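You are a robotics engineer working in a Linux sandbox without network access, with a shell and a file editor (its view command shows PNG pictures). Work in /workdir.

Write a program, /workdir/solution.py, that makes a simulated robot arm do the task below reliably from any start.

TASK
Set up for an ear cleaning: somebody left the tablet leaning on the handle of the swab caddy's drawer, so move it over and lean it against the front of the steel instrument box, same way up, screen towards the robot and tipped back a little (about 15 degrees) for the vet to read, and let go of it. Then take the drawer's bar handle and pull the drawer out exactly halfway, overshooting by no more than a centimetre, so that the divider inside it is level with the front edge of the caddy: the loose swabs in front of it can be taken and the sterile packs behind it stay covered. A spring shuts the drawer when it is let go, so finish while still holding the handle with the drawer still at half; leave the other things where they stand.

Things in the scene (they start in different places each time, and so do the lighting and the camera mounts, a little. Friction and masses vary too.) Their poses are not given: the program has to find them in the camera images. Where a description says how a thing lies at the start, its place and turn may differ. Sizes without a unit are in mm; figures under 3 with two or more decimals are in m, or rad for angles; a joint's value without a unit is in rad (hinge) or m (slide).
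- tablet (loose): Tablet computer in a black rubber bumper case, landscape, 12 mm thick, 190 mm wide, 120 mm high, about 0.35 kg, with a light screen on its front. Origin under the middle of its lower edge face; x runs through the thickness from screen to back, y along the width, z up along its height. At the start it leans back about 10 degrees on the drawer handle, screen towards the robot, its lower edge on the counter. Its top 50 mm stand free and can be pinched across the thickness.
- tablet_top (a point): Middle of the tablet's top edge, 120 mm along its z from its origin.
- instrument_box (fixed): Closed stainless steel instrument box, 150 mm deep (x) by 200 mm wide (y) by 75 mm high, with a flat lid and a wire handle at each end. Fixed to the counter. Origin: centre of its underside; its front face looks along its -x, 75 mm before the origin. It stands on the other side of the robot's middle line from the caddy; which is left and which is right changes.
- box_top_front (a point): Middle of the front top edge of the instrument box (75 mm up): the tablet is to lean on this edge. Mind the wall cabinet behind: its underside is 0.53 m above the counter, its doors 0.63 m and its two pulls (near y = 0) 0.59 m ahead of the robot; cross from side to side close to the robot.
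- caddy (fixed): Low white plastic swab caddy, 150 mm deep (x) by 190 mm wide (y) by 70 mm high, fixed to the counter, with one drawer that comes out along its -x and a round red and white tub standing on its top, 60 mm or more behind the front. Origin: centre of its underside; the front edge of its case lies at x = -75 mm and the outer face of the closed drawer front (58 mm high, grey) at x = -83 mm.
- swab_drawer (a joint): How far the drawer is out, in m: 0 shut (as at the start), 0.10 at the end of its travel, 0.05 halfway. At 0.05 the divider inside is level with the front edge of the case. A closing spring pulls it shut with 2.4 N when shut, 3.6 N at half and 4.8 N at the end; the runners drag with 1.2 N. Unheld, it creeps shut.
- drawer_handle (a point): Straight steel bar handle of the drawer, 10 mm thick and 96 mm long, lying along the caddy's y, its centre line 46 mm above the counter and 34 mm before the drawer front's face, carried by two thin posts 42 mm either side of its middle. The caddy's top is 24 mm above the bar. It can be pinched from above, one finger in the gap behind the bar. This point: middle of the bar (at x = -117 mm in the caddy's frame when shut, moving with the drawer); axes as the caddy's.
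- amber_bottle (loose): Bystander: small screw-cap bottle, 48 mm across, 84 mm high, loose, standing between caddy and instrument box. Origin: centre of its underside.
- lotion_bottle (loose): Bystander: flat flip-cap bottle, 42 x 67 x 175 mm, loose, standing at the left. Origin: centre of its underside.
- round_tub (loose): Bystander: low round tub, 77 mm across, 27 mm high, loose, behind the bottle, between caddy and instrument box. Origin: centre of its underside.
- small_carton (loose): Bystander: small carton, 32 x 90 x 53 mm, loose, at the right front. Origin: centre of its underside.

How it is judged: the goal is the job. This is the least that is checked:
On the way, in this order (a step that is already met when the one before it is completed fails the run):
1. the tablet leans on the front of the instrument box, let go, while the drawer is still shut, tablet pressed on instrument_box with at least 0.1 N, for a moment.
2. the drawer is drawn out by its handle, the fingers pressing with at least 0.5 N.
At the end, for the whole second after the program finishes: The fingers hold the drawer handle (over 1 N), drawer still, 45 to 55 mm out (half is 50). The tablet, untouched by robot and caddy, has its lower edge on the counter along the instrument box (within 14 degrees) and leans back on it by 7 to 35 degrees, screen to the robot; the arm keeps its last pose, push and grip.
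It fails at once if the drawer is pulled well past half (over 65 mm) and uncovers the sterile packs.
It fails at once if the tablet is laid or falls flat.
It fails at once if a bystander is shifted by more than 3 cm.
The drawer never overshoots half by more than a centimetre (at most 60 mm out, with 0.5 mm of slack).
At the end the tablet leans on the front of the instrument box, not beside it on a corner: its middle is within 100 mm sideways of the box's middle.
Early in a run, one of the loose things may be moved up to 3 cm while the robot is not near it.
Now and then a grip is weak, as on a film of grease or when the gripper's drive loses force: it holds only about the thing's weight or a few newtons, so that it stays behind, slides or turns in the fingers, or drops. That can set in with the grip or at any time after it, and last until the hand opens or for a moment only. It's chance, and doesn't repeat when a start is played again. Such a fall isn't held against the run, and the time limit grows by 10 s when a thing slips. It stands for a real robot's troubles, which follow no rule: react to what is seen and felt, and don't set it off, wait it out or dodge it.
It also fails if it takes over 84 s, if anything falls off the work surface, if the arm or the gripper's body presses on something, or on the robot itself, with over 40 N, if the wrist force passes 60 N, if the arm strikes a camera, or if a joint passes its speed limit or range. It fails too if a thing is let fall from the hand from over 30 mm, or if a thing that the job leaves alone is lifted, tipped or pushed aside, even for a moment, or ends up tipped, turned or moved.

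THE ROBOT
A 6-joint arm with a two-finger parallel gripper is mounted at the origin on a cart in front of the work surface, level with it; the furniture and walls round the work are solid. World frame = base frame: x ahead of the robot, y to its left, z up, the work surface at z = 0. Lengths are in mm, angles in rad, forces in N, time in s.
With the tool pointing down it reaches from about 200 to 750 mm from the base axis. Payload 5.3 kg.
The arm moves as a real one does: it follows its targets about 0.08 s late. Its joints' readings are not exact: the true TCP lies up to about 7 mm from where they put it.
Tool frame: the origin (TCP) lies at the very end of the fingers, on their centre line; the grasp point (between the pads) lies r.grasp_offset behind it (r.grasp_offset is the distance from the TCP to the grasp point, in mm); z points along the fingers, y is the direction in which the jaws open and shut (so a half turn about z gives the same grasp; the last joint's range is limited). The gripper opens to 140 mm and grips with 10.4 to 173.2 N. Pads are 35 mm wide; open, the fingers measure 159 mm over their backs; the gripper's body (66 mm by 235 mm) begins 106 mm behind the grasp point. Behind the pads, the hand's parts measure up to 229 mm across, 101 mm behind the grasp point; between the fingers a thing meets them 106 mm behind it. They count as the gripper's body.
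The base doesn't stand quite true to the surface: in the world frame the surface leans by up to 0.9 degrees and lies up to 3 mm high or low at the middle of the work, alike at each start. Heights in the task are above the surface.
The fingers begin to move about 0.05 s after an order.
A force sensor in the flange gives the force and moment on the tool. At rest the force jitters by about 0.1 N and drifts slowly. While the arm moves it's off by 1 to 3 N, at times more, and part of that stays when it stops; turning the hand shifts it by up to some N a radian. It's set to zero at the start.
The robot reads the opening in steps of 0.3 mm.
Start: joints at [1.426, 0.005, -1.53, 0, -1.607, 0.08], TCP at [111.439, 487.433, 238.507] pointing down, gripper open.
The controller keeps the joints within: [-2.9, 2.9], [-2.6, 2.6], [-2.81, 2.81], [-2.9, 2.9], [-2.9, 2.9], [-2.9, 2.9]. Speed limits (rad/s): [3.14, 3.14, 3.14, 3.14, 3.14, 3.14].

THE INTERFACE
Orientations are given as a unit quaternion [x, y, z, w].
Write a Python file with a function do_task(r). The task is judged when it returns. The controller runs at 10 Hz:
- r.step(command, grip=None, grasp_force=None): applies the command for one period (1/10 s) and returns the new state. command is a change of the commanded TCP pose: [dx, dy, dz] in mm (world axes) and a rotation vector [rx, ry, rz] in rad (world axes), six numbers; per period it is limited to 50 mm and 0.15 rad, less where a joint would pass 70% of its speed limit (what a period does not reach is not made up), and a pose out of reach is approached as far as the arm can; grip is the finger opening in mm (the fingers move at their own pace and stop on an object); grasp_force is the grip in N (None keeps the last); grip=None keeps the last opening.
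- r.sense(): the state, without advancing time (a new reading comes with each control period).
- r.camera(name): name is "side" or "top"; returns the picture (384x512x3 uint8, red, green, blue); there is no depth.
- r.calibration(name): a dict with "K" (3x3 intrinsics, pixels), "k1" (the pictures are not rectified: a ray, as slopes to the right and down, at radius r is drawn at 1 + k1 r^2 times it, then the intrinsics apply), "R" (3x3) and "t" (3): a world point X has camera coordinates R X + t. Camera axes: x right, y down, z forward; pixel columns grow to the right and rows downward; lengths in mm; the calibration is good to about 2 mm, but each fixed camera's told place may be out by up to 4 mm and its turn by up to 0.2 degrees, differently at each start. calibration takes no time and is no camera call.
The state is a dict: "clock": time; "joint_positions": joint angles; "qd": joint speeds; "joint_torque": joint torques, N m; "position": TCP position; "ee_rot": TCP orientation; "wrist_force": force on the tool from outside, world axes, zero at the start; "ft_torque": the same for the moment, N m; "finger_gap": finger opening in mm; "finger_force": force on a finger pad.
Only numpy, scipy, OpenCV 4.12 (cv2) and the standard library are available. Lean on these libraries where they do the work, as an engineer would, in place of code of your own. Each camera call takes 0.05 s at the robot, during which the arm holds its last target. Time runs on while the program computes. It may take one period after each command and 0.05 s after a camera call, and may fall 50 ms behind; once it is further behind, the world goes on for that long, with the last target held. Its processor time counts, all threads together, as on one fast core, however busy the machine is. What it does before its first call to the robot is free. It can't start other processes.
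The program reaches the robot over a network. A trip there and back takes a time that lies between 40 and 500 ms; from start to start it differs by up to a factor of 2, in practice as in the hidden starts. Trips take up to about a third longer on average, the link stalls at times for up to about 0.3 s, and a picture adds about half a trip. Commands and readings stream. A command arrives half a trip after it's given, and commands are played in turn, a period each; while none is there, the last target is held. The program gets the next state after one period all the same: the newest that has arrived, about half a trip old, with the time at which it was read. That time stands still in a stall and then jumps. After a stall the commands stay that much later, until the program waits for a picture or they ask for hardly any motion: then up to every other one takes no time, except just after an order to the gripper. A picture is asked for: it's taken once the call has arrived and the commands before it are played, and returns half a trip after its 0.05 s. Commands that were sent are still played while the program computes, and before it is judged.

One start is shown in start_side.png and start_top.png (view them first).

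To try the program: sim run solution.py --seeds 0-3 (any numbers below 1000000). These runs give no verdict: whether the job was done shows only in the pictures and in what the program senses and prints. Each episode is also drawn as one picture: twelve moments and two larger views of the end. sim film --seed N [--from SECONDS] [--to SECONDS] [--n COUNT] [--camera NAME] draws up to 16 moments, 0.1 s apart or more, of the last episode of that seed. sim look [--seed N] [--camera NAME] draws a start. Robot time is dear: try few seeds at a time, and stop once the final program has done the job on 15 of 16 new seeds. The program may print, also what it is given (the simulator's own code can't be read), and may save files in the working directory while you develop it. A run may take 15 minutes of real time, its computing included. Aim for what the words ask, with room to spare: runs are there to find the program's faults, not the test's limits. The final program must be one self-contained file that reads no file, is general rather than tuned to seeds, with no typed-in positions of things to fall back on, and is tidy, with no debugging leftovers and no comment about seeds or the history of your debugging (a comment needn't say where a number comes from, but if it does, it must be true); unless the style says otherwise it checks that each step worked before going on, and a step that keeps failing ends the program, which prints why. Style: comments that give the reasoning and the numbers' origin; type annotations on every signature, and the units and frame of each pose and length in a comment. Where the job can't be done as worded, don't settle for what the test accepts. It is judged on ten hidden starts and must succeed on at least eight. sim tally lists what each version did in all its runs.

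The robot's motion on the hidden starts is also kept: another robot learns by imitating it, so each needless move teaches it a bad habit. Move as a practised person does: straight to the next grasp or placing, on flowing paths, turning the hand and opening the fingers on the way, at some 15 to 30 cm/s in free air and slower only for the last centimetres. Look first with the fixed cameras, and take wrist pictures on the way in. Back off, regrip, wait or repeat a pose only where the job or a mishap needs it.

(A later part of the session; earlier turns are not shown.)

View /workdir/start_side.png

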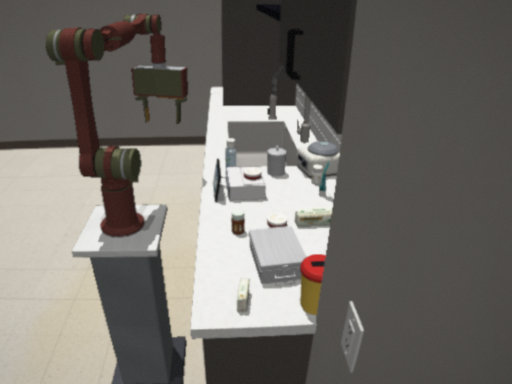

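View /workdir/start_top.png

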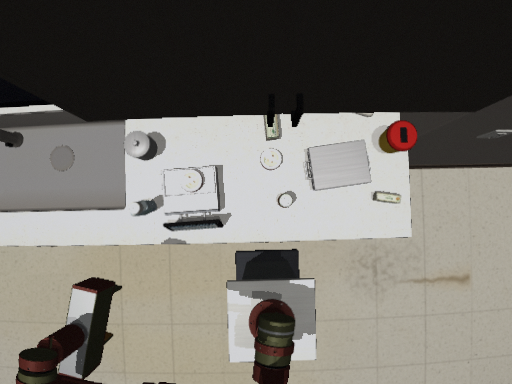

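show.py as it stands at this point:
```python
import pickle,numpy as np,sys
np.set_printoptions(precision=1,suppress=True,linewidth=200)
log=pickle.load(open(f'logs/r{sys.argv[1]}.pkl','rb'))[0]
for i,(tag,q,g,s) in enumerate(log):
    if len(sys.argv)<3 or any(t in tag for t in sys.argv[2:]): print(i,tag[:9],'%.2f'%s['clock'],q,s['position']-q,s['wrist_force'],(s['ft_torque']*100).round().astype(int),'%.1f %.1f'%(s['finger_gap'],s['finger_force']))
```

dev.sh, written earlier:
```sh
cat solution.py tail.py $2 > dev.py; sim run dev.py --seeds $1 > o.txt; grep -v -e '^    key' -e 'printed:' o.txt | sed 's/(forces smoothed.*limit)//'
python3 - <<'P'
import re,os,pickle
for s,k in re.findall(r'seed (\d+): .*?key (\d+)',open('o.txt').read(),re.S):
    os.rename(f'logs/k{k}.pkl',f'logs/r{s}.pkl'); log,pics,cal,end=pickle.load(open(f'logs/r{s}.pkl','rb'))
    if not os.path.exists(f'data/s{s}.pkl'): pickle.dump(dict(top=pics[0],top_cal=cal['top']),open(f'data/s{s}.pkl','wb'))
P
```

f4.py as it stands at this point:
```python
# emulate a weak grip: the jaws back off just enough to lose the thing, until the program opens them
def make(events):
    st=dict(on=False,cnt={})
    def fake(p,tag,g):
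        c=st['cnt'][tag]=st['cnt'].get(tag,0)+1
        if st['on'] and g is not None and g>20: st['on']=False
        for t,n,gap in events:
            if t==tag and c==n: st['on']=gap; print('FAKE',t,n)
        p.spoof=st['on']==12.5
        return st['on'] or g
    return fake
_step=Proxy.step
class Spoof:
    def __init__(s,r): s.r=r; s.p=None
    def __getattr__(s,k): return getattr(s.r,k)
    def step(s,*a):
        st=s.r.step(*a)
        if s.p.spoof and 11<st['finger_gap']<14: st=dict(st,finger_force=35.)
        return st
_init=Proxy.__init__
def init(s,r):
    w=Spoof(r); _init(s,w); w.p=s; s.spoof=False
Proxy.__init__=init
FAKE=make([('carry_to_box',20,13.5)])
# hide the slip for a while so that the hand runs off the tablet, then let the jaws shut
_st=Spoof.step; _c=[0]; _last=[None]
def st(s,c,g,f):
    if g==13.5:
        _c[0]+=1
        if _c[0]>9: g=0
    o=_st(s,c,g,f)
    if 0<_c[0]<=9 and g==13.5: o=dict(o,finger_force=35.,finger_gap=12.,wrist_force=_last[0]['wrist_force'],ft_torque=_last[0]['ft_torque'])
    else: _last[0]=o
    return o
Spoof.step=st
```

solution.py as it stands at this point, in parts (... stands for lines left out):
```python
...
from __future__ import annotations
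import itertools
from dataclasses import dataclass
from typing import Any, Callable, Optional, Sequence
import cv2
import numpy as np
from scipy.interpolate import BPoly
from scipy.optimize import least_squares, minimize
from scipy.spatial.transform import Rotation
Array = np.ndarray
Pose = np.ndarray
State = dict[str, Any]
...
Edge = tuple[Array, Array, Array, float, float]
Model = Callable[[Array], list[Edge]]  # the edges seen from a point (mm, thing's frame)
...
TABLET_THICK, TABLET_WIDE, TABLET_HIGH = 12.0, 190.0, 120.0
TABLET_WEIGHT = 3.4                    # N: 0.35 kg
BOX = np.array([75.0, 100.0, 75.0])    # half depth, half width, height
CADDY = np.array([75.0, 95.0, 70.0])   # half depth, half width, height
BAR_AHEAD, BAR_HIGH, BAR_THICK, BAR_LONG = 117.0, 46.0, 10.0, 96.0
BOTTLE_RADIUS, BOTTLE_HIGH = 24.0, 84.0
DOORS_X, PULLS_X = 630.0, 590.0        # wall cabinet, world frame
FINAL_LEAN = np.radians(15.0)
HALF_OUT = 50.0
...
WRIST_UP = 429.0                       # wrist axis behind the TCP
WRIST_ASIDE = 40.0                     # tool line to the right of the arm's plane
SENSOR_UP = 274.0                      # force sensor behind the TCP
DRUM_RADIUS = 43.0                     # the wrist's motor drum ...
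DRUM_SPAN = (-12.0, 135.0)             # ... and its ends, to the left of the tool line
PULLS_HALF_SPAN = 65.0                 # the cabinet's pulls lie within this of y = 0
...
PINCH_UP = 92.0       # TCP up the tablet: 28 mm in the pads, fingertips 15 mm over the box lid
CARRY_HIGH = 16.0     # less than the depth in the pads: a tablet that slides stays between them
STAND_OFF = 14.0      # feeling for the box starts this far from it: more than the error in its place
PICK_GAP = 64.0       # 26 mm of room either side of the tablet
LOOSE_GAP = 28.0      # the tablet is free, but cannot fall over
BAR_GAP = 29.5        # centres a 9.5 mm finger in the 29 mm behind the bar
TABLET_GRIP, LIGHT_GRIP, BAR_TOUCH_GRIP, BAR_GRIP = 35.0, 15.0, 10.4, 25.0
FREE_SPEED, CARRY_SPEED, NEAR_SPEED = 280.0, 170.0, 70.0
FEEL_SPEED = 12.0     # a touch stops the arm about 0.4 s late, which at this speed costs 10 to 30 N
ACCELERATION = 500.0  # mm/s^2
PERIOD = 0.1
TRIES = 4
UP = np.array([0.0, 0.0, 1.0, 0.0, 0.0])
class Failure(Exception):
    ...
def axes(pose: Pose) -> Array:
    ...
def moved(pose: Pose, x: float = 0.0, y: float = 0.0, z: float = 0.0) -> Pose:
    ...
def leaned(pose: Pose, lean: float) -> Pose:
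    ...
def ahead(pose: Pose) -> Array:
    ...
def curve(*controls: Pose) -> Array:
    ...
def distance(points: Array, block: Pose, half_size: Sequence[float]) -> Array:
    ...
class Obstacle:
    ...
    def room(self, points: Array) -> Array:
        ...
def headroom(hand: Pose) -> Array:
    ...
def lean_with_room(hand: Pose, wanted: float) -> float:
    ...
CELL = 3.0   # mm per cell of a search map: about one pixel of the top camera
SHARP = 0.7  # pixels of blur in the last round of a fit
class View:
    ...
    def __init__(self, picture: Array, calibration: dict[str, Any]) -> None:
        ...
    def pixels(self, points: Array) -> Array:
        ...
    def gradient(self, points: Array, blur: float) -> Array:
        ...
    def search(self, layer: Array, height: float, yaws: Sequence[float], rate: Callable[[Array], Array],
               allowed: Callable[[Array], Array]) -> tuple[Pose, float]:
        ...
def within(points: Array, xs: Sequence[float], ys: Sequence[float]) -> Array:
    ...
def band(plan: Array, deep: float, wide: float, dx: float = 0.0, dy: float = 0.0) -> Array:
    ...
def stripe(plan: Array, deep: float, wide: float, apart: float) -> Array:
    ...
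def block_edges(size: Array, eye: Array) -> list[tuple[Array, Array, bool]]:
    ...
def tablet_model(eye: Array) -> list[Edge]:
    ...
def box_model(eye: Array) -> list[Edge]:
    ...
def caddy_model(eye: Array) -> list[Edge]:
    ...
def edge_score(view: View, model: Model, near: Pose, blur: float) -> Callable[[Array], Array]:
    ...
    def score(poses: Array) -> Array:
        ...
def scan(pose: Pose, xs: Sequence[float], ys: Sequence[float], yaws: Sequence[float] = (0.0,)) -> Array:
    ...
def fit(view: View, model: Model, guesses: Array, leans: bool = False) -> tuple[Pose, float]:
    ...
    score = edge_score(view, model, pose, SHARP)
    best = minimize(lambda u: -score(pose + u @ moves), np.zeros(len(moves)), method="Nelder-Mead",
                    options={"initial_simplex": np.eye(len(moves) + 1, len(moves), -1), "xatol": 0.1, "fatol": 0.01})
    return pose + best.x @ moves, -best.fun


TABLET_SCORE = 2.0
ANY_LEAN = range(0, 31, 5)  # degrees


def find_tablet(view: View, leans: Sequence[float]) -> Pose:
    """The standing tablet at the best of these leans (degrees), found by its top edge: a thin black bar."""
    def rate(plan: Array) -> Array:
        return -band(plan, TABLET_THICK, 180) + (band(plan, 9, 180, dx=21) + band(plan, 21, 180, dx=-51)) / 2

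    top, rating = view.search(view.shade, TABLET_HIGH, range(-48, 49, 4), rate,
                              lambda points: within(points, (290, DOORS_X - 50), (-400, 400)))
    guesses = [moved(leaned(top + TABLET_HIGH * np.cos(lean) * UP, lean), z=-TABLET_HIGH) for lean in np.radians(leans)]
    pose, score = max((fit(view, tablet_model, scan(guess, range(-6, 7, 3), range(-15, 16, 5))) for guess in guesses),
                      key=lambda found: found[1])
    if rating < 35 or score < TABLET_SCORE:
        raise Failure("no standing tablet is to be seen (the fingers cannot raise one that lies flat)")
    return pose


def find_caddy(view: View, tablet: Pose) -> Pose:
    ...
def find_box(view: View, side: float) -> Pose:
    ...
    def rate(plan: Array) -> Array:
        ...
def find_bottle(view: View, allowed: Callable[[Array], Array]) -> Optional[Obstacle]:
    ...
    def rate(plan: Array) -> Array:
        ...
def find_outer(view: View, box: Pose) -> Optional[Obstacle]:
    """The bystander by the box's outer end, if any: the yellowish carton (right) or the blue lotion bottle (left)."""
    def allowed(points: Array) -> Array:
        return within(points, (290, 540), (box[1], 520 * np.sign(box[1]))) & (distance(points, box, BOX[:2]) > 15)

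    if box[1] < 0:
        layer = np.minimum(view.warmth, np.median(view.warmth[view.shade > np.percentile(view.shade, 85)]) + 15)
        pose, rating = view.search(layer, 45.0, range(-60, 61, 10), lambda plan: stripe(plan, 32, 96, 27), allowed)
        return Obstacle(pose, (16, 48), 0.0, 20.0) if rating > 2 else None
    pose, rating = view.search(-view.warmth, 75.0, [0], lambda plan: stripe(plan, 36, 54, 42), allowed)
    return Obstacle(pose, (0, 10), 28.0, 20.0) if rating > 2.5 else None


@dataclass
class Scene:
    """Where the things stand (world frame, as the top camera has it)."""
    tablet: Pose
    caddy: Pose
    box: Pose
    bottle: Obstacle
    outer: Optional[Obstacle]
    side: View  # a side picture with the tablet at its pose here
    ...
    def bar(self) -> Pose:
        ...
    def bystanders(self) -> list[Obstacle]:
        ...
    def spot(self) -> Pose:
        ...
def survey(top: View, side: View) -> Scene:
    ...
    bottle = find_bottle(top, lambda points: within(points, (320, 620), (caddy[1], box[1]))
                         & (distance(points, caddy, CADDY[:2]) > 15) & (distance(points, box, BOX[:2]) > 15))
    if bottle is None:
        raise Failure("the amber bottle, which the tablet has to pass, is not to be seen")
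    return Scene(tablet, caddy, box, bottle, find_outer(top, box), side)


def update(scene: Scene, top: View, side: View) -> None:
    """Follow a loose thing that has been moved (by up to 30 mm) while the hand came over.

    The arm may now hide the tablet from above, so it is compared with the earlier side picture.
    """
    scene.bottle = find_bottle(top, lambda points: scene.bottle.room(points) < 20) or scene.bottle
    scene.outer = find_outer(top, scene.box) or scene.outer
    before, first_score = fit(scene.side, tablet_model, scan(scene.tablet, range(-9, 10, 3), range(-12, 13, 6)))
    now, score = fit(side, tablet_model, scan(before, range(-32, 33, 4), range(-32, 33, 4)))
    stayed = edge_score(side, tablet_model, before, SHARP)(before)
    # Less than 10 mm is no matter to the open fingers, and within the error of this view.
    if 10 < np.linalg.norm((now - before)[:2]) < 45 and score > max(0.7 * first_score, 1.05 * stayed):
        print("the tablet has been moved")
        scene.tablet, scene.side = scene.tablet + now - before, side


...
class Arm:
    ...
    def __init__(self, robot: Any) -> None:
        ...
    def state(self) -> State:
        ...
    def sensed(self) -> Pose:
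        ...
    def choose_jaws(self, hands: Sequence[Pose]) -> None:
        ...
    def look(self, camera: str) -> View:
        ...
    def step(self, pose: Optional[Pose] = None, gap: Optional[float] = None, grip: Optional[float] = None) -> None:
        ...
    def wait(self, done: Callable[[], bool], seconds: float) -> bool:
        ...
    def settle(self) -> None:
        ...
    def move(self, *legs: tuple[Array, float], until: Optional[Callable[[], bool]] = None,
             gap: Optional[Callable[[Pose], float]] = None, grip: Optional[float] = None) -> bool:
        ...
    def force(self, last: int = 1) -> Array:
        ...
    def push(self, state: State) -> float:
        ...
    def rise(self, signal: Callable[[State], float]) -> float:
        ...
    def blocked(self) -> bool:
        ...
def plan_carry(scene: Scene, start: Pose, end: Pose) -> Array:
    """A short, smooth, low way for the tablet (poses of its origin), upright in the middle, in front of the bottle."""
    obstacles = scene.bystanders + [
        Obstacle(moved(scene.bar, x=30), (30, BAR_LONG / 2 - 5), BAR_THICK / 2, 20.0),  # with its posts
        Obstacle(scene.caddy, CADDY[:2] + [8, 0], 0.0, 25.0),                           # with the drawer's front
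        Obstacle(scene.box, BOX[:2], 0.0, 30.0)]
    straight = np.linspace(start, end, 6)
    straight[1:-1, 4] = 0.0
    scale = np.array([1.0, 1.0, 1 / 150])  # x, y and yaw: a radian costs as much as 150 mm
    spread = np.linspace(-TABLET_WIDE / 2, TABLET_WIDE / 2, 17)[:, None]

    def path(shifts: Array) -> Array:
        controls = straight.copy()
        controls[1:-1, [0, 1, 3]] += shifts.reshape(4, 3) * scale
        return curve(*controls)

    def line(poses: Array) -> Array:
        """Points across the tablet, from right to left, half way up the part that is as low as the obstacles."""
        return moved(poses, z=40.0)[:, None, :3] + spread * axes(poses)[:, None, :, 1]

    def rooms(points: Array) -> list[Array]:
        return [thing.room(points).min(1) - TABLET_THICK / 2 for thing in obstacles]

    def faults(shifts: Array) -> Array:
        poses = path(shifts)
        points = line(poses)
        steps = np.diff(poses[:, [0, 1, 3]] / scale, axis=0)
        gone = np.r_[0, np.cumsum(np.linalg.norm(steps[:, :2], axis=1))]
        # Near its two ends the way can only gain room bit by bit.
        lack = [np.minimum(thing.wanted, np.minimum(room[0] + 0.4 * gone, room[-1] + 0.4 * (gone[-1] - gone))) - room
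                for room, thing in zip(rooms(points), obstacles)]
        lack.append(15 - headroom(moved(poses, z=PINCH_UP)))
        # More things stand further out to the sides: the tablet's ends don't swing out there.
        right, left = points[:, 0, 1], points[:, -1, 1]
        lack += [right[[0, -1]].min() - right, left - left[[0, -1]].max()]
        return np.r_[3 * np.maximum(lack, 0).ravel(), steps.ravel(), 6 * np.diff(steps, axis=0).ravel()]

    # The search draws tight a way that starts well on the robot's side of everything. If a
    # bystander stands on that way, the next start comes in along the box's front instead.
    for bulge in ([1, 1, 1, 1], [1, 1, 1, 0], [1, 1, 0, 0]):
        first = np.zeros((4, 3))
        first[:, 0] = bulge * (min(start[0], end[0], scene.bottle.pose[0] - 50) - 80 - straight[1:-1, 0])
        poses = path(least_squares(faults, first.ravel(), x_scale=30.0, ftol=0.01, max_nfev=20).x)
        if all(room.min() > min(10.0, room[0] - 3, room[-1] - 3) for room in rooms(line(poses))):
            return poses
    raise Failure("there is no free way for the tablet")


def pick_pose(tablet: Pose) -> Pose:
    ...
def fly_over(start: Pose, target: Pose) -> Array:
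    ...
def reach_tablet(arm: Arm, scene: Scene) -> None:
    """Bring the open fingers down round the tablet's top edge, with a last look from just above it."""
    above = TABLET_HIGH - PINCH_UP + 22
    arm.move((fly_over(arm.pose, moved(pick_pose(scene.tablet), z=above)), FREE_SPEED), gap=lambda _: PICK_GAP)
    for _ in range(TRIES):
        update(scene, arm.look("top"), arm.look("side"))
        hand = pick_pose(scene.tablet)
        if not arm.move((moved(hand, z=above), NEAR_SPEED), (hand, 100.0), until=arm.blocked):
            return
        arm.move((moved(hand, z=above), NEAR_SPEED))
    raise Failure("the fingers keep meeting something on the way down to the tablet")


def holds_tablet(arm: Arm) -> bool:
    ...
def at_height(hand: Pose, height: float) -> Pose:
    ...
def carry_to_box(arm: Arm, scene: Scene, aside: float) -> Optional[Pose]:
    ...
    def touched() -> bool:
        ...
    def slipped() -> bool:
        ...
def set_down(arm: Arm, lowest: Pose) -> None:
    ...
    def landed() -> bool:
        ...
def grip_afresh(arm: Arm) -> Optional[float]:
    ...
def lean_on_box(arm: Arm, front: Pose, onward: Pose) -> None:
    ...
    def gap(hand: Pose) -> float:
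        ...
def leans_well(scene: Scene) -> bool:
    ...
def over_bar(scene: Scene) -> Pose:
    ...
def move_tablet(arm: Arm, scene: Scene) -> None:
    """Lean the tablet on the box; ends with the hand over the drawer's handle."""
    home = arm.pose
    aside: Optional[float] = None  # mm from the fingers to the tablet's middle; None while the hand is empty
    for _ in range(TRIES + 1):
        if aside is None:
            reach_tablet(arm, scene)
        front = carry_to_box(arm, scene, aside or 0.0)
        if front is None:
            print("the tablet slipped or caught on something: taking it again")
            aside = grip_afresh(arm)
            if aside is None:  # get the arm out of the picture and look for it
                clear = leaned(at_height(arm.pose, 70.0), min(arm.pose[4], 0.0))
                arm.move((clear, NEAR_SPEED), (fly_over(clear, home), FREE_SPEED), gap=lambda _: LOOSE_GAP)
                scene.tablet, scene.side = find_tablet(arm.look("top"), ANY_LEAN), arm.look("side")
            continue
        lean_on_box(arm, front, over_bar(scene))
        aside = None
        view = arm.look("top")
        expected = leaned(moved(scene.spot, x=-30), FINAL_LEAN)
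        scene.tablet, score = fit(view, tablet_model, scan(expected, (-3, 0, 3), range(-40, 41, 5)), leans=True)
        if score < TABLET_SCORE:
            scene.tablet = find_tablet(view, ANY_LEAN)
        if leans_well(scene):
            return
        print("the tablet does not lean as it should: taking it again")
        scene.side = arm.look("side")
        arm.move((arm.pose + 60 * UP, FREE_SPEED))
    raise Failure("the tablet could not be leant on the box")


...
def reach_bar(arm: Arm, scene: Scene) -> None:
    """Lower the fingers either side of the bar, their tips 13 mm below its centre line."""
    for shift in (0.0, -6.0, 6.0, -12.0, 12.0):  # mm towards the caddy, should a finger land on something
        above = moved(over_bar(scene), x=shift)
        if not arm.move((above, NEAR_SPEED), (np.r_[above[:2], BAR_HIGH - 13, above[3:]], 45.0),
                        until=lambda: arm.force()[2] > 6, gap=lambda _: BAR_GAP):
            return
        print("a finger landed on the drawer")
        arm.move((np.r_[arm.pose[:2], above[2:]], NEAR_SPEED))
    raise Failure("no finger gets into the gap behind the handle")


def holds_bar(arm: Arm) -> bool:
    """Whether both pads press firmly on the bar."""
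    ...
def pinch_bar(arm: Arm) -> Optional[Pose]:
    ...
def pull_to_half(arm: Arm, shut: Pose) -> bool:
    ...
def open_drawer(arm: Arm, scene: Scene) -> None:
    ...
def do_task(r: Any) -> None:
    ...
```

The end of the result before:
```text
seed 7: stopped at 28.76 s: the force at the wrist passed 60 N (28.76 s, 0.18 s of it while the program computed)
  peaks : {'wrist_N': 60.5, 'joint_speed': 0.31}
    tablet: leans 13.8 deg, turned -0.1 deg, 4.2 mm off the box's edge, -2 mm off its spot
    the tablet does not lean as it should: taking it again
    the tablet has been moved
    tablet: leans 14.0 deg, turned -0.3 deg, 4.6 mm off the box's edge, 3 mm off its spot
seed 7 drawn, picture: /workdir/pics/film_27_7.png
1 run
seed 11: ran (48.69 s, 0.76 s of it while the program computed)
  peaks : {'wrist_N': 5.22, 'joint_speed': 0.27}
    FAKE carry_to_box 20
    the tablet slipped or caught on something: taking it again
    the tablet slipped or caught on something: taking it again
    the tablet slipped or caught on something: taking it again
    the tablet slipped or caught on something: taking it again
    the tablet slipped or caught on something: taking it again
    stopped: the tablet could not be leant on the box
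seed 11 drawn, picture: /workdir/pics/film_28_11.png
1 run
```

```bash
cd /workdir; python3 show.py 11 | cut -c1-125 | awk '(NR>44&&NR<75)||(NR>=75&&NR<175&&NR%4==0)'
```

View /workdir/pics/film_28_11.png

```text
44 carry_to_ 5.82 [325.5 201.8 107.9] [ 3.6 42.8  3.1] [-0.2 -1.2 -4.6] [ -3 -18  -2] 11.7 34.8
45 carry_to_ 5.92 [324.4 184.9 107.9] [ 0.9 43.4  3.2] [ 0.5  0.7 -4.3] [ -3 -16   0] 11.7 34.8
46 carry_to_ 6.01 [324.2 167.9 108. ] [-0.9 45.3  3.2] [ 0.5  0.7 -4.3] [ -3 -16   0] 12.0 35.0
47 carry_to_ 6.12 [324.7 150.9 108. ] [-2.3 44.5  3.2] [ 0.5  0.7 -4.3] [ -3 -16   0] 12.0 35.0
48 carry_to_ 6.22 [325.8 134.  108. ] [-2.6 45.3  3.6] [ 0.5  0.7 -4.3] [ -3 -16   0] 12.0 35.0
49 carry_to_ 6.32 [327.5 117.  108. ] [-2.7 45.9  3.8] [ 0.5  0.7 -4.3] [ -3 -16   0] 12.0 35.0
50 carry_to_ 6.42 [329.7 100.2 108. ] [-2.7 46.3  3.8] [ 0.5  0.7 -4.3] [ -3 -16   0] 12.0 35.0
51 carry_to_ 6.52 [332.2  83.4 108. ] [-3.7 46.   3.8] [ 0.5  0.7 -4.3] [ -3 -16   0] 12.0 35.0
52 carry_to_ 6.62 [335.1  66.6 108. ] [-4.3 45.7  3.8] [ 0.5  0.7 -4.3] [ -3 -16   0] 12.0 35.0
53 carry_to_ 6.71 [338.2  49.9 108. ] [-5.  46.9  3.8] [ 0.5  0.7 -4.3] [ -3 -16   0] 12.0 35.0
54 carry_to_ 6.81 [341.6  33.3 108. ] [-5.4 46.7  3.9] [ 0.5  0.7 -4.3] [ -3 -16   0] 12.0 35.0
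55 carry_to_ 6.92 [345.2  16.7 108. ] [-5.5 45.1  3.9] [ 1.2 -0.3  1.2] [-1  1  0] 13.6 0.0
56 grip_afre 7.02 [345.2  16.7 108. ] [-2.8 28.1  3.9] [-1.  -0.   0.4] [-1 -1  1] 13.6 0.0
57 grip_afre 7.11 [345.2  16.7 108. ] [-1.4 12.3  3.1] [-1.  -1.3 -0. ] [-13   3   0] 4.2 0.0
58 grip_afre 7.22 [345.2  16.7 108. ] [-0.9  3.7  2.2] [-0.3 -1.   0. ] [-13  -1   1] 0.3 0.0
59 grip_afre 7.32 [345.2  16.7 108. ] [-0.9  2.9  1.7] [-0.3 -0.   0.5] [-1  0  0] 0.3 0.0
60 grip_afre 7.42 [345.2  16.7 108. ] [-0.8  2.1  1.3] [-0.1 -0.3  0.5] [-1 -1 -1] 0.3 0.0
61 grip_afre 7.51 [345.2  16.7 108. ] [-0.6  1.2  0.9] [-0.  -0.2  0.5] [-1 -2  0] 0.3 0.0
62 move_tabl 7.61 [345.3  16.6 113.5] [-0.7  0.8 -4.8] [-0.  -0.5  0.2] [ 0 -2 -1] 0.3 0.0
63 move_tabl 7.72 [345.4  16.6 120. ] [ -0.7   0.5 -11.5] [-0.1 -0.2 -0.2] [-2  2  0] 0.3 0.0
64 move_tabl 7.82 [345.4  16.6 127. ] [  1.    0.6 -15.9] [ 1.2 -0.3 -0.3] [  1 -12  -1] 14.6 0.0
65 move_tabl 7.91 [345.5  16.6 134. ] [  0.3   0.3 -18.4] [-0.5 -0.8 -0.6] [-1  0 -1] 26.0 0.0
66 move_tabl 8.02 [345.6  16.6 141. ] [ -0.1  -0.  -18. ] [-0.5 -0.1 -0.3] [-1 -2  0] 27.9 0.0
67 move_tabl 8.12 [345.7  16.6 148. ] [ -0.   -0.2 -17.3] [ 0.4 -0.8  0.7] [ 1  0 -1] 27.9 0.0
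68 move_tabl 8.22 [345.8  16.5 155. ] [  0.   -0.4 -16.7] [-0.  -0.6  0.4] [-1  0  1] 27.9 0.0
69 move_tabl 8.32 [344.9  18.5 161.2] [  1.   -2.6 -15.5] [ 0.2 -0.9  0.1] [1 0 0] 27.9 0.0
70 move_tabl 8.41 [341.5  25.3 166.5] [  4.5  -9.6 -14.2] [-0.1 -0.5  0.2] [-1  1  0] 27.9 0.0
71 move_tabl 8.52 [335.5  37.3 172.4] [  9.9 -20.2 -12.8] [ 0.7 -2.1 -0.5] [-15  -4   0] 27.9 0.0
72 move_tabl 8.62 [327.4  53.5 179.8] [ 15.5 -31.2 -14.5] [ 0.4 -2.3  0.6] [-18  -6   0] 27.9 0.0
73 move_tabl 8.72 [317.3  73.8 188.2] [ 20.5 -41.1 -17.3] [ 0.1 -1.7 -0.3] [-15  -6   0] 27.9 0.0
75 move_tabl 8.92 [293.9 120.7 205. ] [ 27.3 -54.3 -19.2] [ 0.3 -2.6  0.6] [-11  -3  -1] 27.9 0.0
79 move_tabl 9.31 [245.3 218.2 230.9] [ 30.3 -59.6 -13.1] [-0.1  0.6  0.4] [ 2 -2 -1] 27.9 0.0
83 move_tabl 9.72 [196.  317.3 248. ] [ 29.6 -58.4  -5.3] [ 0.2 -0.9 -0.4] [-1  4  1] 27.9 0.0
87 move_tabl 10.11 [146.4 416.9 255.2] [ 29.  -64.7   1.5] [1.6 0.3 0.6] [ 1 -1 -1] 27.9 0.0
91 move_tabl 10.52 [113.8 482.3 244.3] [ 14.2 -34.4  14.1] [0.5 1.4 0.5] [13  8  0] 27.9 0.0
95 reach_tab 11.59 [115.7 482.7 238.4] [-3.7  5.6  1.3] [ 0.1 -1.3  0.2] [0 1 0] 27.9 0.0
99 reach_tab 11.98 [164.1 433.  236.9] [-37.3  38.8  -0.5] [0.  1.6 0.6] [ 6  4 -1] 63.7 0.0
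103 reach_tab 12.40 [241.  354.  222.2] [-43.8  46.1   9.2] [ 0.4 -0.7  1. ] [-2  3  0] 64.0 0.0
107 reach_tab 12.79 [317.  276.  196.4] [-44.7  46.6  16.3] [ 1.4 -0.  -0.1] [ 2 -4 -2] 64.0 0.0
111 reach_tab 13.20 [378.8 212.5 160.3] [-30.7  32.2  25. ] [ 0.8 -1.1  0.3] [ -7 -14   0] 64.0 0.0
115 reach_tab 13.60 [390.4 200.6 141.8] [-1.   1.2  9. ] [ 0.3 -1.2  0. ] [ -8 -21   1] 64.0 0.0
119 reach_tab 14.64 [388.5 200.5 107.5] [ 1.7 -0.  22.6] [1.  0.4 0.6] [ 1 -9 -2] 64.0 0.0
123 reach_tab 15.04 [387.6 200.5  91.8] [ 0.5 -0.8  3.6] [ 0.6 -0.6 -0.6] [  2 -13  -1] 64.0 0.0
127 carry_to_ 15.43 [387.6 200.5  91.8] [0.1 0.2 0.4] [ 0.8 -0.4  0.7] [  1 -10   0] 24.4 0.0
131 carry_to_ 15.84 [387.6 200.5  91.8] [-0.1  0.5  0.4] [ 1.1 -0.1  0.9] [  1 -11  -2] 0.3 0.0
135 carry_to_ 16.23 [387.6 200.5  91.8] [-0.1  0.5  0.4] [ 1.1 -0.2  0.6] [  1 -11  -1] 0.3 0.0
139 move_tabl 16.64 [388.7 200.6 110.8] [ -1.3   0.9 -18.5] [ 0.3 -0.5 -0.5] [-4 -4 -1] 14.6 0.0
143 move_tabl 17.03 [390.3 200.6 138.7] [ -1.5   0.4 -18.1] [ 0.5 -0.9 -0.5] [ 0 -6  0] 27.9 0.0
147 move_tabl 17.44 [386.8 205.5 165.4] [  4.2  -4.5 -14.6] [ 0.8 -0.4  0.2] [-2 -2 -1] 27.9 0.0
151 move_tabl 17.84 [336.4 257.1 201. ] [ 35.7 -36.2 -22.7] [ 2.  -1.7  0.2] [-11  -9   0] 27.9 0.0
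155 move_tabl 18.23 [261.8 333.4 234.2] [ 46.2 -46.6 -17.8] [ 0.4  0.3 -1.1] [1 1 0] 27.9 0.0
159 move_tabl 18.64 [184.6 412.2 252.8] [ 45.8 -46.2  -4.4] [-0.9 -0.9  0.1] [-3  2  0] 27.9 0.0
163 move_tabl 19.03 [121.5 476.8 249.7] [ 33.7 -34.5  10.6] [-0.2 -0.6  0.9] [3 2 2] 27.9 0.0
167 move_tabl 19.43 [111.3 487.2 238. ] [ 1.  -3.1  8.8] [ 0.   0.3 -0.6] [ 4  5 -2] 27.9 0.0
171 reach_tab 20.50 [147.1 450.5 238.4] [-29.   29.1  -3.2] [-1.1  1.1  0.1] [7 5 2] 60.1 0.0
```

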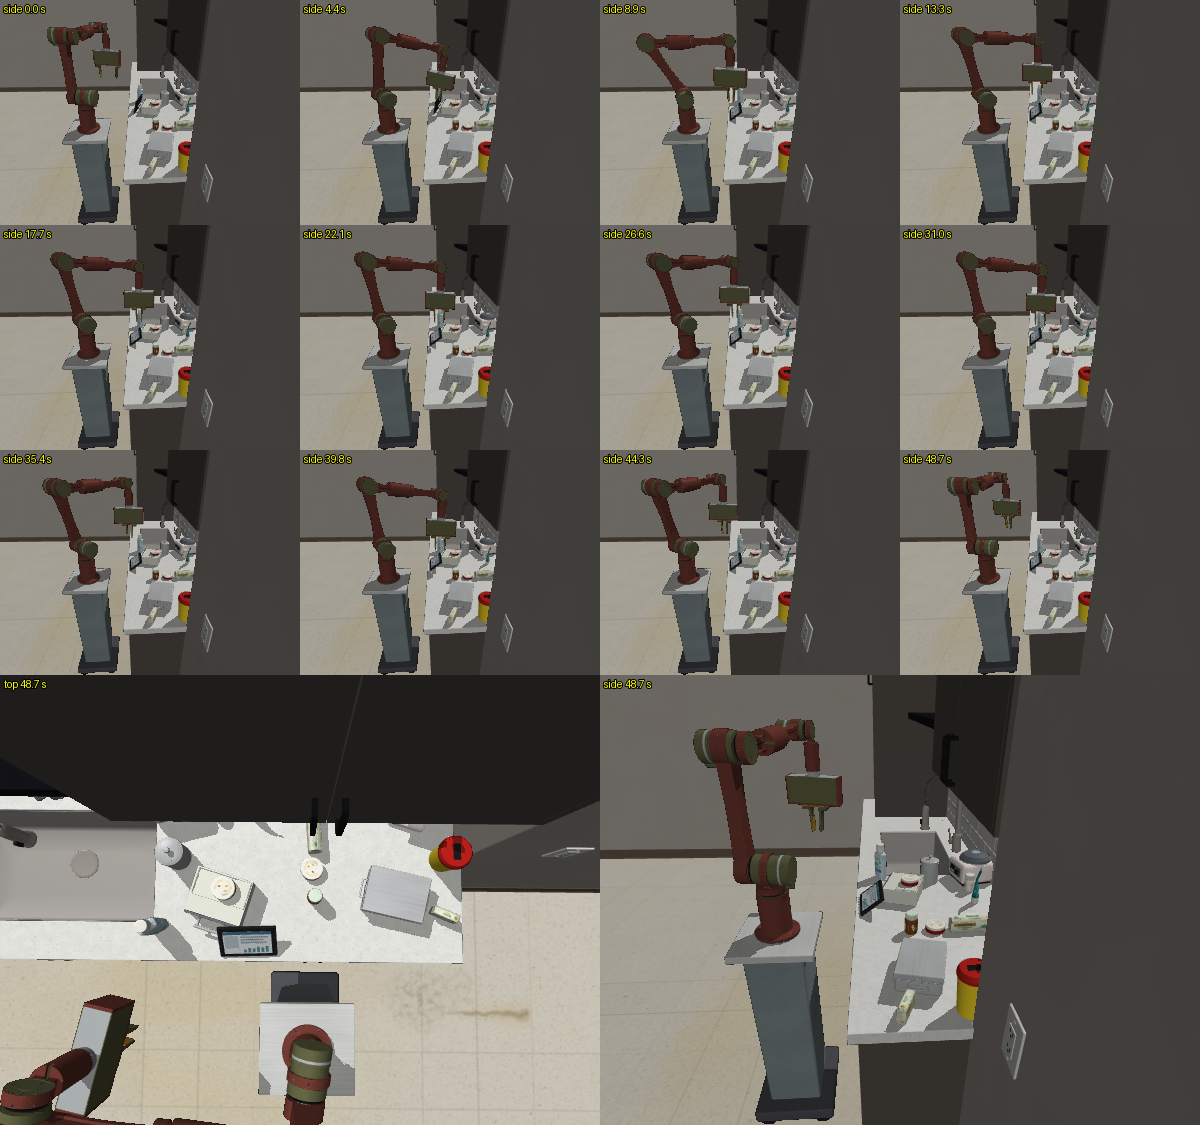

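```bash
cd /workdir; python3 - <<'E'
s=open('solution.py').read()
def rep(a,b):
    global s
    assert s.count(a)==1,a
    s=s.replace(a,b)
rep('''    straight[1:-1, 4] = 0.0
''','')
rep('''        return curve(*controls)
''','''        poses = curve(*controls)
        # Upright but for the first and last centimetres: if it is lost, it can stay standing.
        from_start, from_end = (np.linalg.norm(poses[:, :2] - pose[:2], axis=1) for pose in (start, end))
        weights = np.array([np.clip(1 - from_start / 50, 0, 1), np.clip(1 - from_end / 90, 0, 1)]) ** 2
        poses[1:-1, 4] = ([start[4], end[4]] @ weights / np.maximum(weights.sum(0), 1))[1:-1]
        return poses
''')
rep('ANY_LEAN = range(0, 31, 5)','ANY_LEAN = range(0, 66, 5)')
rep('''    if rating < 35 or score < TABLET_SCORE:
        raise Failure("no standing tablet is to be seen (the fingers cannot raise one that lies flat)")''','''    if rating < 35 or score < TABLET_SCORE or pose[4] > np.radians(36):
        raise Failure("no standing tablet is to be seen (the fingers cannot raise one that has fallen over)")''')
rep('    side: View  # a side picture with the tablet at its pose here','    side: Optional[View]  # the first side picture, until the tablet has been checked against it')
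rep('''    before, first_score = fit(scene.side,''','''    if scene.side is None:
        return
    side = arm.look("side")
    before, first_score = fit(scene.side,''')
rep('''        scene.tablet, scene.side = scene.tablet + now - before, side
''','''        scene.tablet = scene.tablet + now - before
    scene.side = None
''')
rep('def update(scene: Scene, top: View, side: View) -> None:','def update(scene: Scene, look: Callable[[str], View]) -> None:')
rep('side = arm.look("side")\n    before','side = look("side")\n    before')
rep('    scene.bottle = find_bottle(top, lambda','    top = look("top")\n    scene.bottle = find_bottle(top, lambda')
rep('update(scene, arm.look("top"), arm.look("side"))','update(scene, arm.look)')
rep('scene.tablet, scene.side = find_tablet(arm.look("top"), ANY_LEAN), arm.look("side")','scene.tablet = find_tablet(arm.look("top"), ANY_LEAN)')
rep('        scene.side = arm.look("side")\n','')
a=s.index('        above = moved(over_bar(scene), x=shift)'); b=s.index('    raise Failure("no finger gets')
s=s[:a]+'''        above = moved(over_bar(scene), x=shift)
        # Slowly where a fingertip could land on the drawer's front or on the bar.
        legs = [(np.r_[above[:2], height, above[3:]], speed)
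                for height, speed in ((above[2], NEAR_SPEED), (CADDY[2], 50.0), (BAR_HIGH + 2, 20.0), (BAR_HIGH - 13, 50.0))]
        if not arm.move(*legs, until=lambda: arm.force()[2] > 4, gap=lambda _: BAR_GAP):
            return
        print("a finger landed on the drawer: trying beside that")
        arm.step(arm.sensed + 3 * UP)
        arm.move((np.r_[arm.pose[:2], above[2:]], NEAR_SPEED))
        arm.settle()
'''+s[b:]
open('solution.py','w').write(s)
E
python3 t3.py | grep -v -e 'spot -\?0' -e HEAD | cut -c1-200; bash dev.sh 7 f3.py;  sed -i "s/'carry_to_box',20/'carry_to_box',24/" f4.py; bash dev.sh 10 f4.py
```

```text
/101 [177.4   6.3   2.4   1.3   1.8   6.6  10.1   0.7] [ 368.8 -209.9  -20.8   10. ] [ 487.1 -276.9  -21.4] [134.6 -19.2] spot -5
/106 [160.8   5.7   2.2   1.3   1.8   6.7  12.2   0.6] [ 391.5 -184.1   22.3   10. ] [ 515.7 -127.7   21.8] [136.3   6.3] spot -10
/108 [167.3   5.8   2.5   1.4   2.5   6.8   7.2   0.7] [444.9 315.2 -23.5  10. ] [563.2 244.8 -23.1] [136.4 -18.3] spot 15
/118 [171.2   5.6   2.2   1.3   2.2   7.1  11.9   0.6] [ 415.  -150.8   -7.2   10. ] [ 548.8 -170.9   -7.4] [135.3  -2.8] spot 5
/134 [140.8   5.2   2.3   1.3   1.6   7.3   5.7   0.6] [ 389.6 -262.8   16.    10. ] [ 523.8 -235.8   16.2] [136.4 -11.5] spot -85
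/139 [99.4  4.5  2.3  1.3  1.9  6.8  6.5  0.6] [386.1 262.5  -9.   10. ] [522.  258.1  -8.6] [135.  16.] spot 25
/155 [145.6   5.6   1.8   1.2   2.4   6.3   5.1   0.6] [424.6 159.5 -10.3  10. ] [561.4 142.7 -10.1] [137.6   7.5] spot 85
[72.7  3.5  1.5  1.2  0.9  5.4  3.4  0.5] [184.4   6.7   3.    1.4   2.7   7.5  16.7   0.7]
[ 328.1 -314.2  -36.2   10.   447.6 -332.3  -16.8  413.5  -79.5  134.6  -20.5   12.    12.    10.4  308.1    3.3   -6. ] 
 [490.1 336.6  36.8  10.  615.4 327.3  16.1 539.5 124.5 137.6  23.1 151.6  77.1  98.4 451.    8.3  13. ]
seed 7: stopped at 27.96 s: the force at the wrist passed 60 N (27.96 s, 0.12 s of it while the program computed)
  peaks : {'wrist_N': 60.91, 'joint_speed': 0.31}
    tablet: leans 14.8 deg, turned -0.1 deg, 4.6 mm off the box's edge, -3 mm off its spot
    the tablet does not lean as it should: taking it again
    tablet: leans 12.8 deg, turned -0.0 deg, 4.1 mm off the box's edge, 1 mm off its spot
    a finger landed on the drawer: trying beside that
seed 7 drawn, picture: /workdir/pics/film_29_7.png
1 run
seed 10: ran (45.32 s, 0.27 s of it while the program computed)
  peaks : {'wrist_N': 23.82, 'joint_speed': 0.32}
    FAKE carry_to_box 24
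    the tablet slipped or caught on something: taking it again
    tablet: leans -0.7 deg, turned -0.2 deg, 11.7 mm off the box's edge, -14 mm off its spot
    the tablet does not lean as it should: taking it again
    tablet: leans 15.2 deg, turned 0.2 deg, 3.9 mm off the box's edge, 16 mm off its spot
    drawer: held 50.0 mm out against 4.5 N
seed 10 drawn, picture: /workdir/pics/film_30_10.png
1 run
```

```bash
cd /workdir; cat o.txt >/dev/null; python3 show.py 10 | cut -c1-125 | awk 'NR>100&&NR<260' | grep -n -e carry -e set_d -e lean_on -e afresh | awk 'NR%2==0' | head -70; sim film --seed 7 --from 26 --to 28 --n 8 --camera side; ls logs
```

View /workdir/pics/film_30_10.png

```text
42:141 carry_to_ 16.42 [405.5  59.4  92. ] [0.1 0.3 0.4] [ 0.1 -0.5 -0. ] [1 1 0] 64.0 0.0
44:143 carry_to_ 16.62 [405.5  59.4  92. ] [0.2 0.1 0.4] [-0.1 -0.6  0.1] [-1  3 -1] 24.4 0.0
46:145 carry_to_ 16.82 [404.5  59.4  95.2] [ 1.2 -0.  -2.8] [-1.2 -0.1  1.1] [ 8 33 -6] 11.7 35.0
48:147 carry_to_ 17.02 [402.5  59.5 101.9] [ 3.2 -0.1 -9.5] [-1.6 -0.3  1.2] [ 1 49  1] 11.7 25.7
50:149 carry_to_ 17.22 [401.   56.9 107.3] [  0.1   1.4 -12.2] [-0.4 -0.1 -3.3] [  0 -13  -1] 11.7 25.7
52:151 carry_to_ 17.42 [402.6  36.8 108. ] [-2.4 21.1 -3.8] [-0.1 -0.8 -2. ] [ 9 -2 -3] 11.7 25.7
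54:153 carry_to_ 17.62 [405.8   4.2 108. ] [-4.3 40.7 -0.4] [-0.6  0.2 -4.7] [11  2  0] 11.4 35.0
56:155 carry_to_ 17.82 [409.  -29.7 108. ] [-4.3 44.3  0.5] [ 0.4 -0.1 -3.1] [ 2 -2 -1] 11.4 35.0
58:157 carry_to_ 18.02 [411.8 -63.6 108. ] [-3.4 43.   3.2] [ 0.2 -0.1 -3.1] [ 1 -1 -1] 11.4 35.0
60:159 carry_to_ 18.22 [414.8 -97.4 108. ] [-4.4 44.4  3.5] [ 0.7 -1.2 -4.4] [ 2  2 -1] 11.4 35.0
62:161 carry_to_ 18.41 [ 418.8 -131.2  108. ] [-6.8 45.9  3.7] [-0.2  0.5 -4. ] [ 1 -1 -1] 11.4 35.0
64:163 carry_to_ 18.62 [ 424.9 -164.6  108. ] [-10.6  44.6   3.8] [-0.8 -0.2 -4.3] [ 3  5 -2] 11.4 35.0
66:165 carry_to_ 18.82 [ 435. -197.  108.] [-14.7  43.7   4. ] [-0.1  0.1 -4.7] [ 3  0 -3] 11.4 35.0
68:167 carry_to_ 19.02 [ 449.3 -225.4  108. ] [-19.   40.3   4.2] [-0.3 -0.7 -4.3] [ 3  2 -5] 11.4 35.0
70:169 carry_to_ 19.22 [ 460.5 -241.8  107.9] [-12.4  28.    4.3] [-0.6 -1.7 -4.4] [ 1 -4 -3] 11.4 35.0
72:171 carry_to_ 19.41 [ 467.7 -250.3  107.8] [-7.5 16.8  4.2] [-0.6 -1.6 -3.7] [  1 -15  -6] 11.4 35.0
74:173 carry_to_ 19.62 [ 470.7 -251.2  107.8] [-3.2  4.6  2.6] [-0.4 -1.1 -3.7] [ -1 -21  -2] 11.4 35.0
76:175 carry_to_ 19.82 [ 473.  -250.7  107.8] [-2.6  0.2  0.8] [-0.8 -0.9 -3.1] [  7 -27  -6] 11.4 35.0
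78:177 carry_to_ 20.02 [ 475.4 -250.2  107.8] [-3.4 -1.3  0.5] [-1.3 -1.5 -3.7] [  8 -25  -5] 11.4 35.0
80:179 carry_to_ 20.22 [ 477.7 -249.7  107.8] [-3.7 -1.9  0.5] [-0.8 -1.3 -3.3] [  8 -26  -5] 11.4 35.0
82:181 lean_on_b 20.42 [ 474.5 -250.4  107.3] [ 1.3 -0.5  0.9] [-5.3 -3.4 -1.7] [-60 114   9] 11.4 35.2
84:183 lean_on_b 20.62 [ 464.9 -252.4  106.4] [11.7  1.6  1.9] [-7.7 -3.9  0.2] [-71 193   9] 11.4 35.5
86:185 lean_on_b 20.82 [ 458.7 -253.7  105.8] [10.7  3.   1.7] [ 3.  -3.3  5.3] [ -31 -109   -5] 11.4 35.4
88:187 set_down 21.02 [ 458.3 -253.7  103.4] [3.8 1.5 4.2] [ 4.1 -0.5  6.9] [  35 -158   -6] 11.4 36.8
90:189 set_down 21.22 [ 458.3 -253.7  107.6] [ 1.7  1.2 -0.1] [-0.4 -0.2 23.8] [33 27 -8] 11.7 15.5
92:191 lean_on_b 21.42 [ 462.7 -252.8  108.1] [-2.6  0.3 -0.5] [-0.2 -1.2  0.3] [  7 -17  -3] 21.1 0.0
94:193 lean_on_b 21.62 [ 471.8 -250.9  109.5] [-12.   -2.1  -1.8] [-1.2 -0.3 -0.9] [15 -5 -4] 27.9 0.0
96:195 lean_on_b 21.82 [ 476.2 -250.   115.4] [-7.7 -3.6 -4.4] [-0.4 -1.6 -0.6] [  7 -13  -6] 27.9 0.0
98:197 lean_on_b 22.02 [ 480.2 -248.8  131.5] [ -5.8  -3.6 -17. ] [-0.6 -2.2 -1.2] [  3 -14  -7] 37.7 0.0
100:199 lean_on_b 22.22 [ 481.4 -232.1  140.9] [ -3.3 -16.5 -17.7] [-0.5 -1.2 -1.4] [  6 -11  -5] 45.8 0.0
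102:201 lean_on_b 22.41 [ 478.9 -189.9  142.8] [  4.4 -50.5  -3.2] [ 0.4 -2.9  1.4] [-11 -17  -5] 46.1 0.0
104:203 lean_on_b 22.62 [ 475.6 -135.4  144.3] [  6.4 -68.1   1.4] [-1.4 -1.3 -0.1] [ 0 -7 -6] 46.1 0.0
106:205 lean_on_b 22.82 [472.3 -79.5 144.8] [  5.1 -70.8   2.9] [-0.  -0.5 -0.2] [ 5 -6 -5] 46.1 0.0
108:207 lean_on_b 23.02 [468.9 -23.6 144. ] [  3.7 -70.5   4.6] [-1.3 -0.4  0.6] [ 6 14 -3] 30.2 0.0
110:209 lean_on_b 23.22 [465.6  32.3 141.8] [  4.1 -70.5   6.5] [-0.7 -1.3  0.1] [ 4 -3 -2] 29.6 0.0
112:211 lean_on_b 23.42 [462.2  88.  137.6] [  4.1 -70.5   8.9] [ 0.  -0.8  0.3] [ 2 -5 -3] 29.6 0.0
114:213 lean_on_b 23.62 [458.9 143.4 130.2] [  4.4 -70.1  14.5] [ 0.7 -1.4  0.6] [ 2 -4 -2] 29.6 0.0
116:215 lean_on_b 23.82 [455.8 194.2 117.7] [  1.  -66.3  19.4] [-1.3 -0.4 -1. ] [ 1  3 -3] 29.6 0.0
118:217 lean_on_b 24.02 [453.9 225.6 100.3] [ -0.6 -45.3  25.5] [ 0.3 -0.5  0.1] [ 5  0 -4] 29.6 0.0
120:219 lean_on_b 24.23 [453.4 233.8  86.8] [ -2.5 -14.9  22.1] [-1.1  0.8  0.2] [ 6  2 -1] 29.6 0.0
122:221 lean_on_b 24.42 [453.4 234.2  85. ] [ 1.5  0.5 10.9] [0.1 1.1 1. ] [ 5 -6  0] 29.6 0.0
picture: /workdir/pics/part_1_7.png
r1.pkl
r10.pkl
r11.pkl
r129.pkl
r134.pkl
r141.pkl
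r146.pkl
r155.pkl
r2.pkl
r3.pkl
r4.pkl
r5.pkl
r6.pkl
r8.pkl
```

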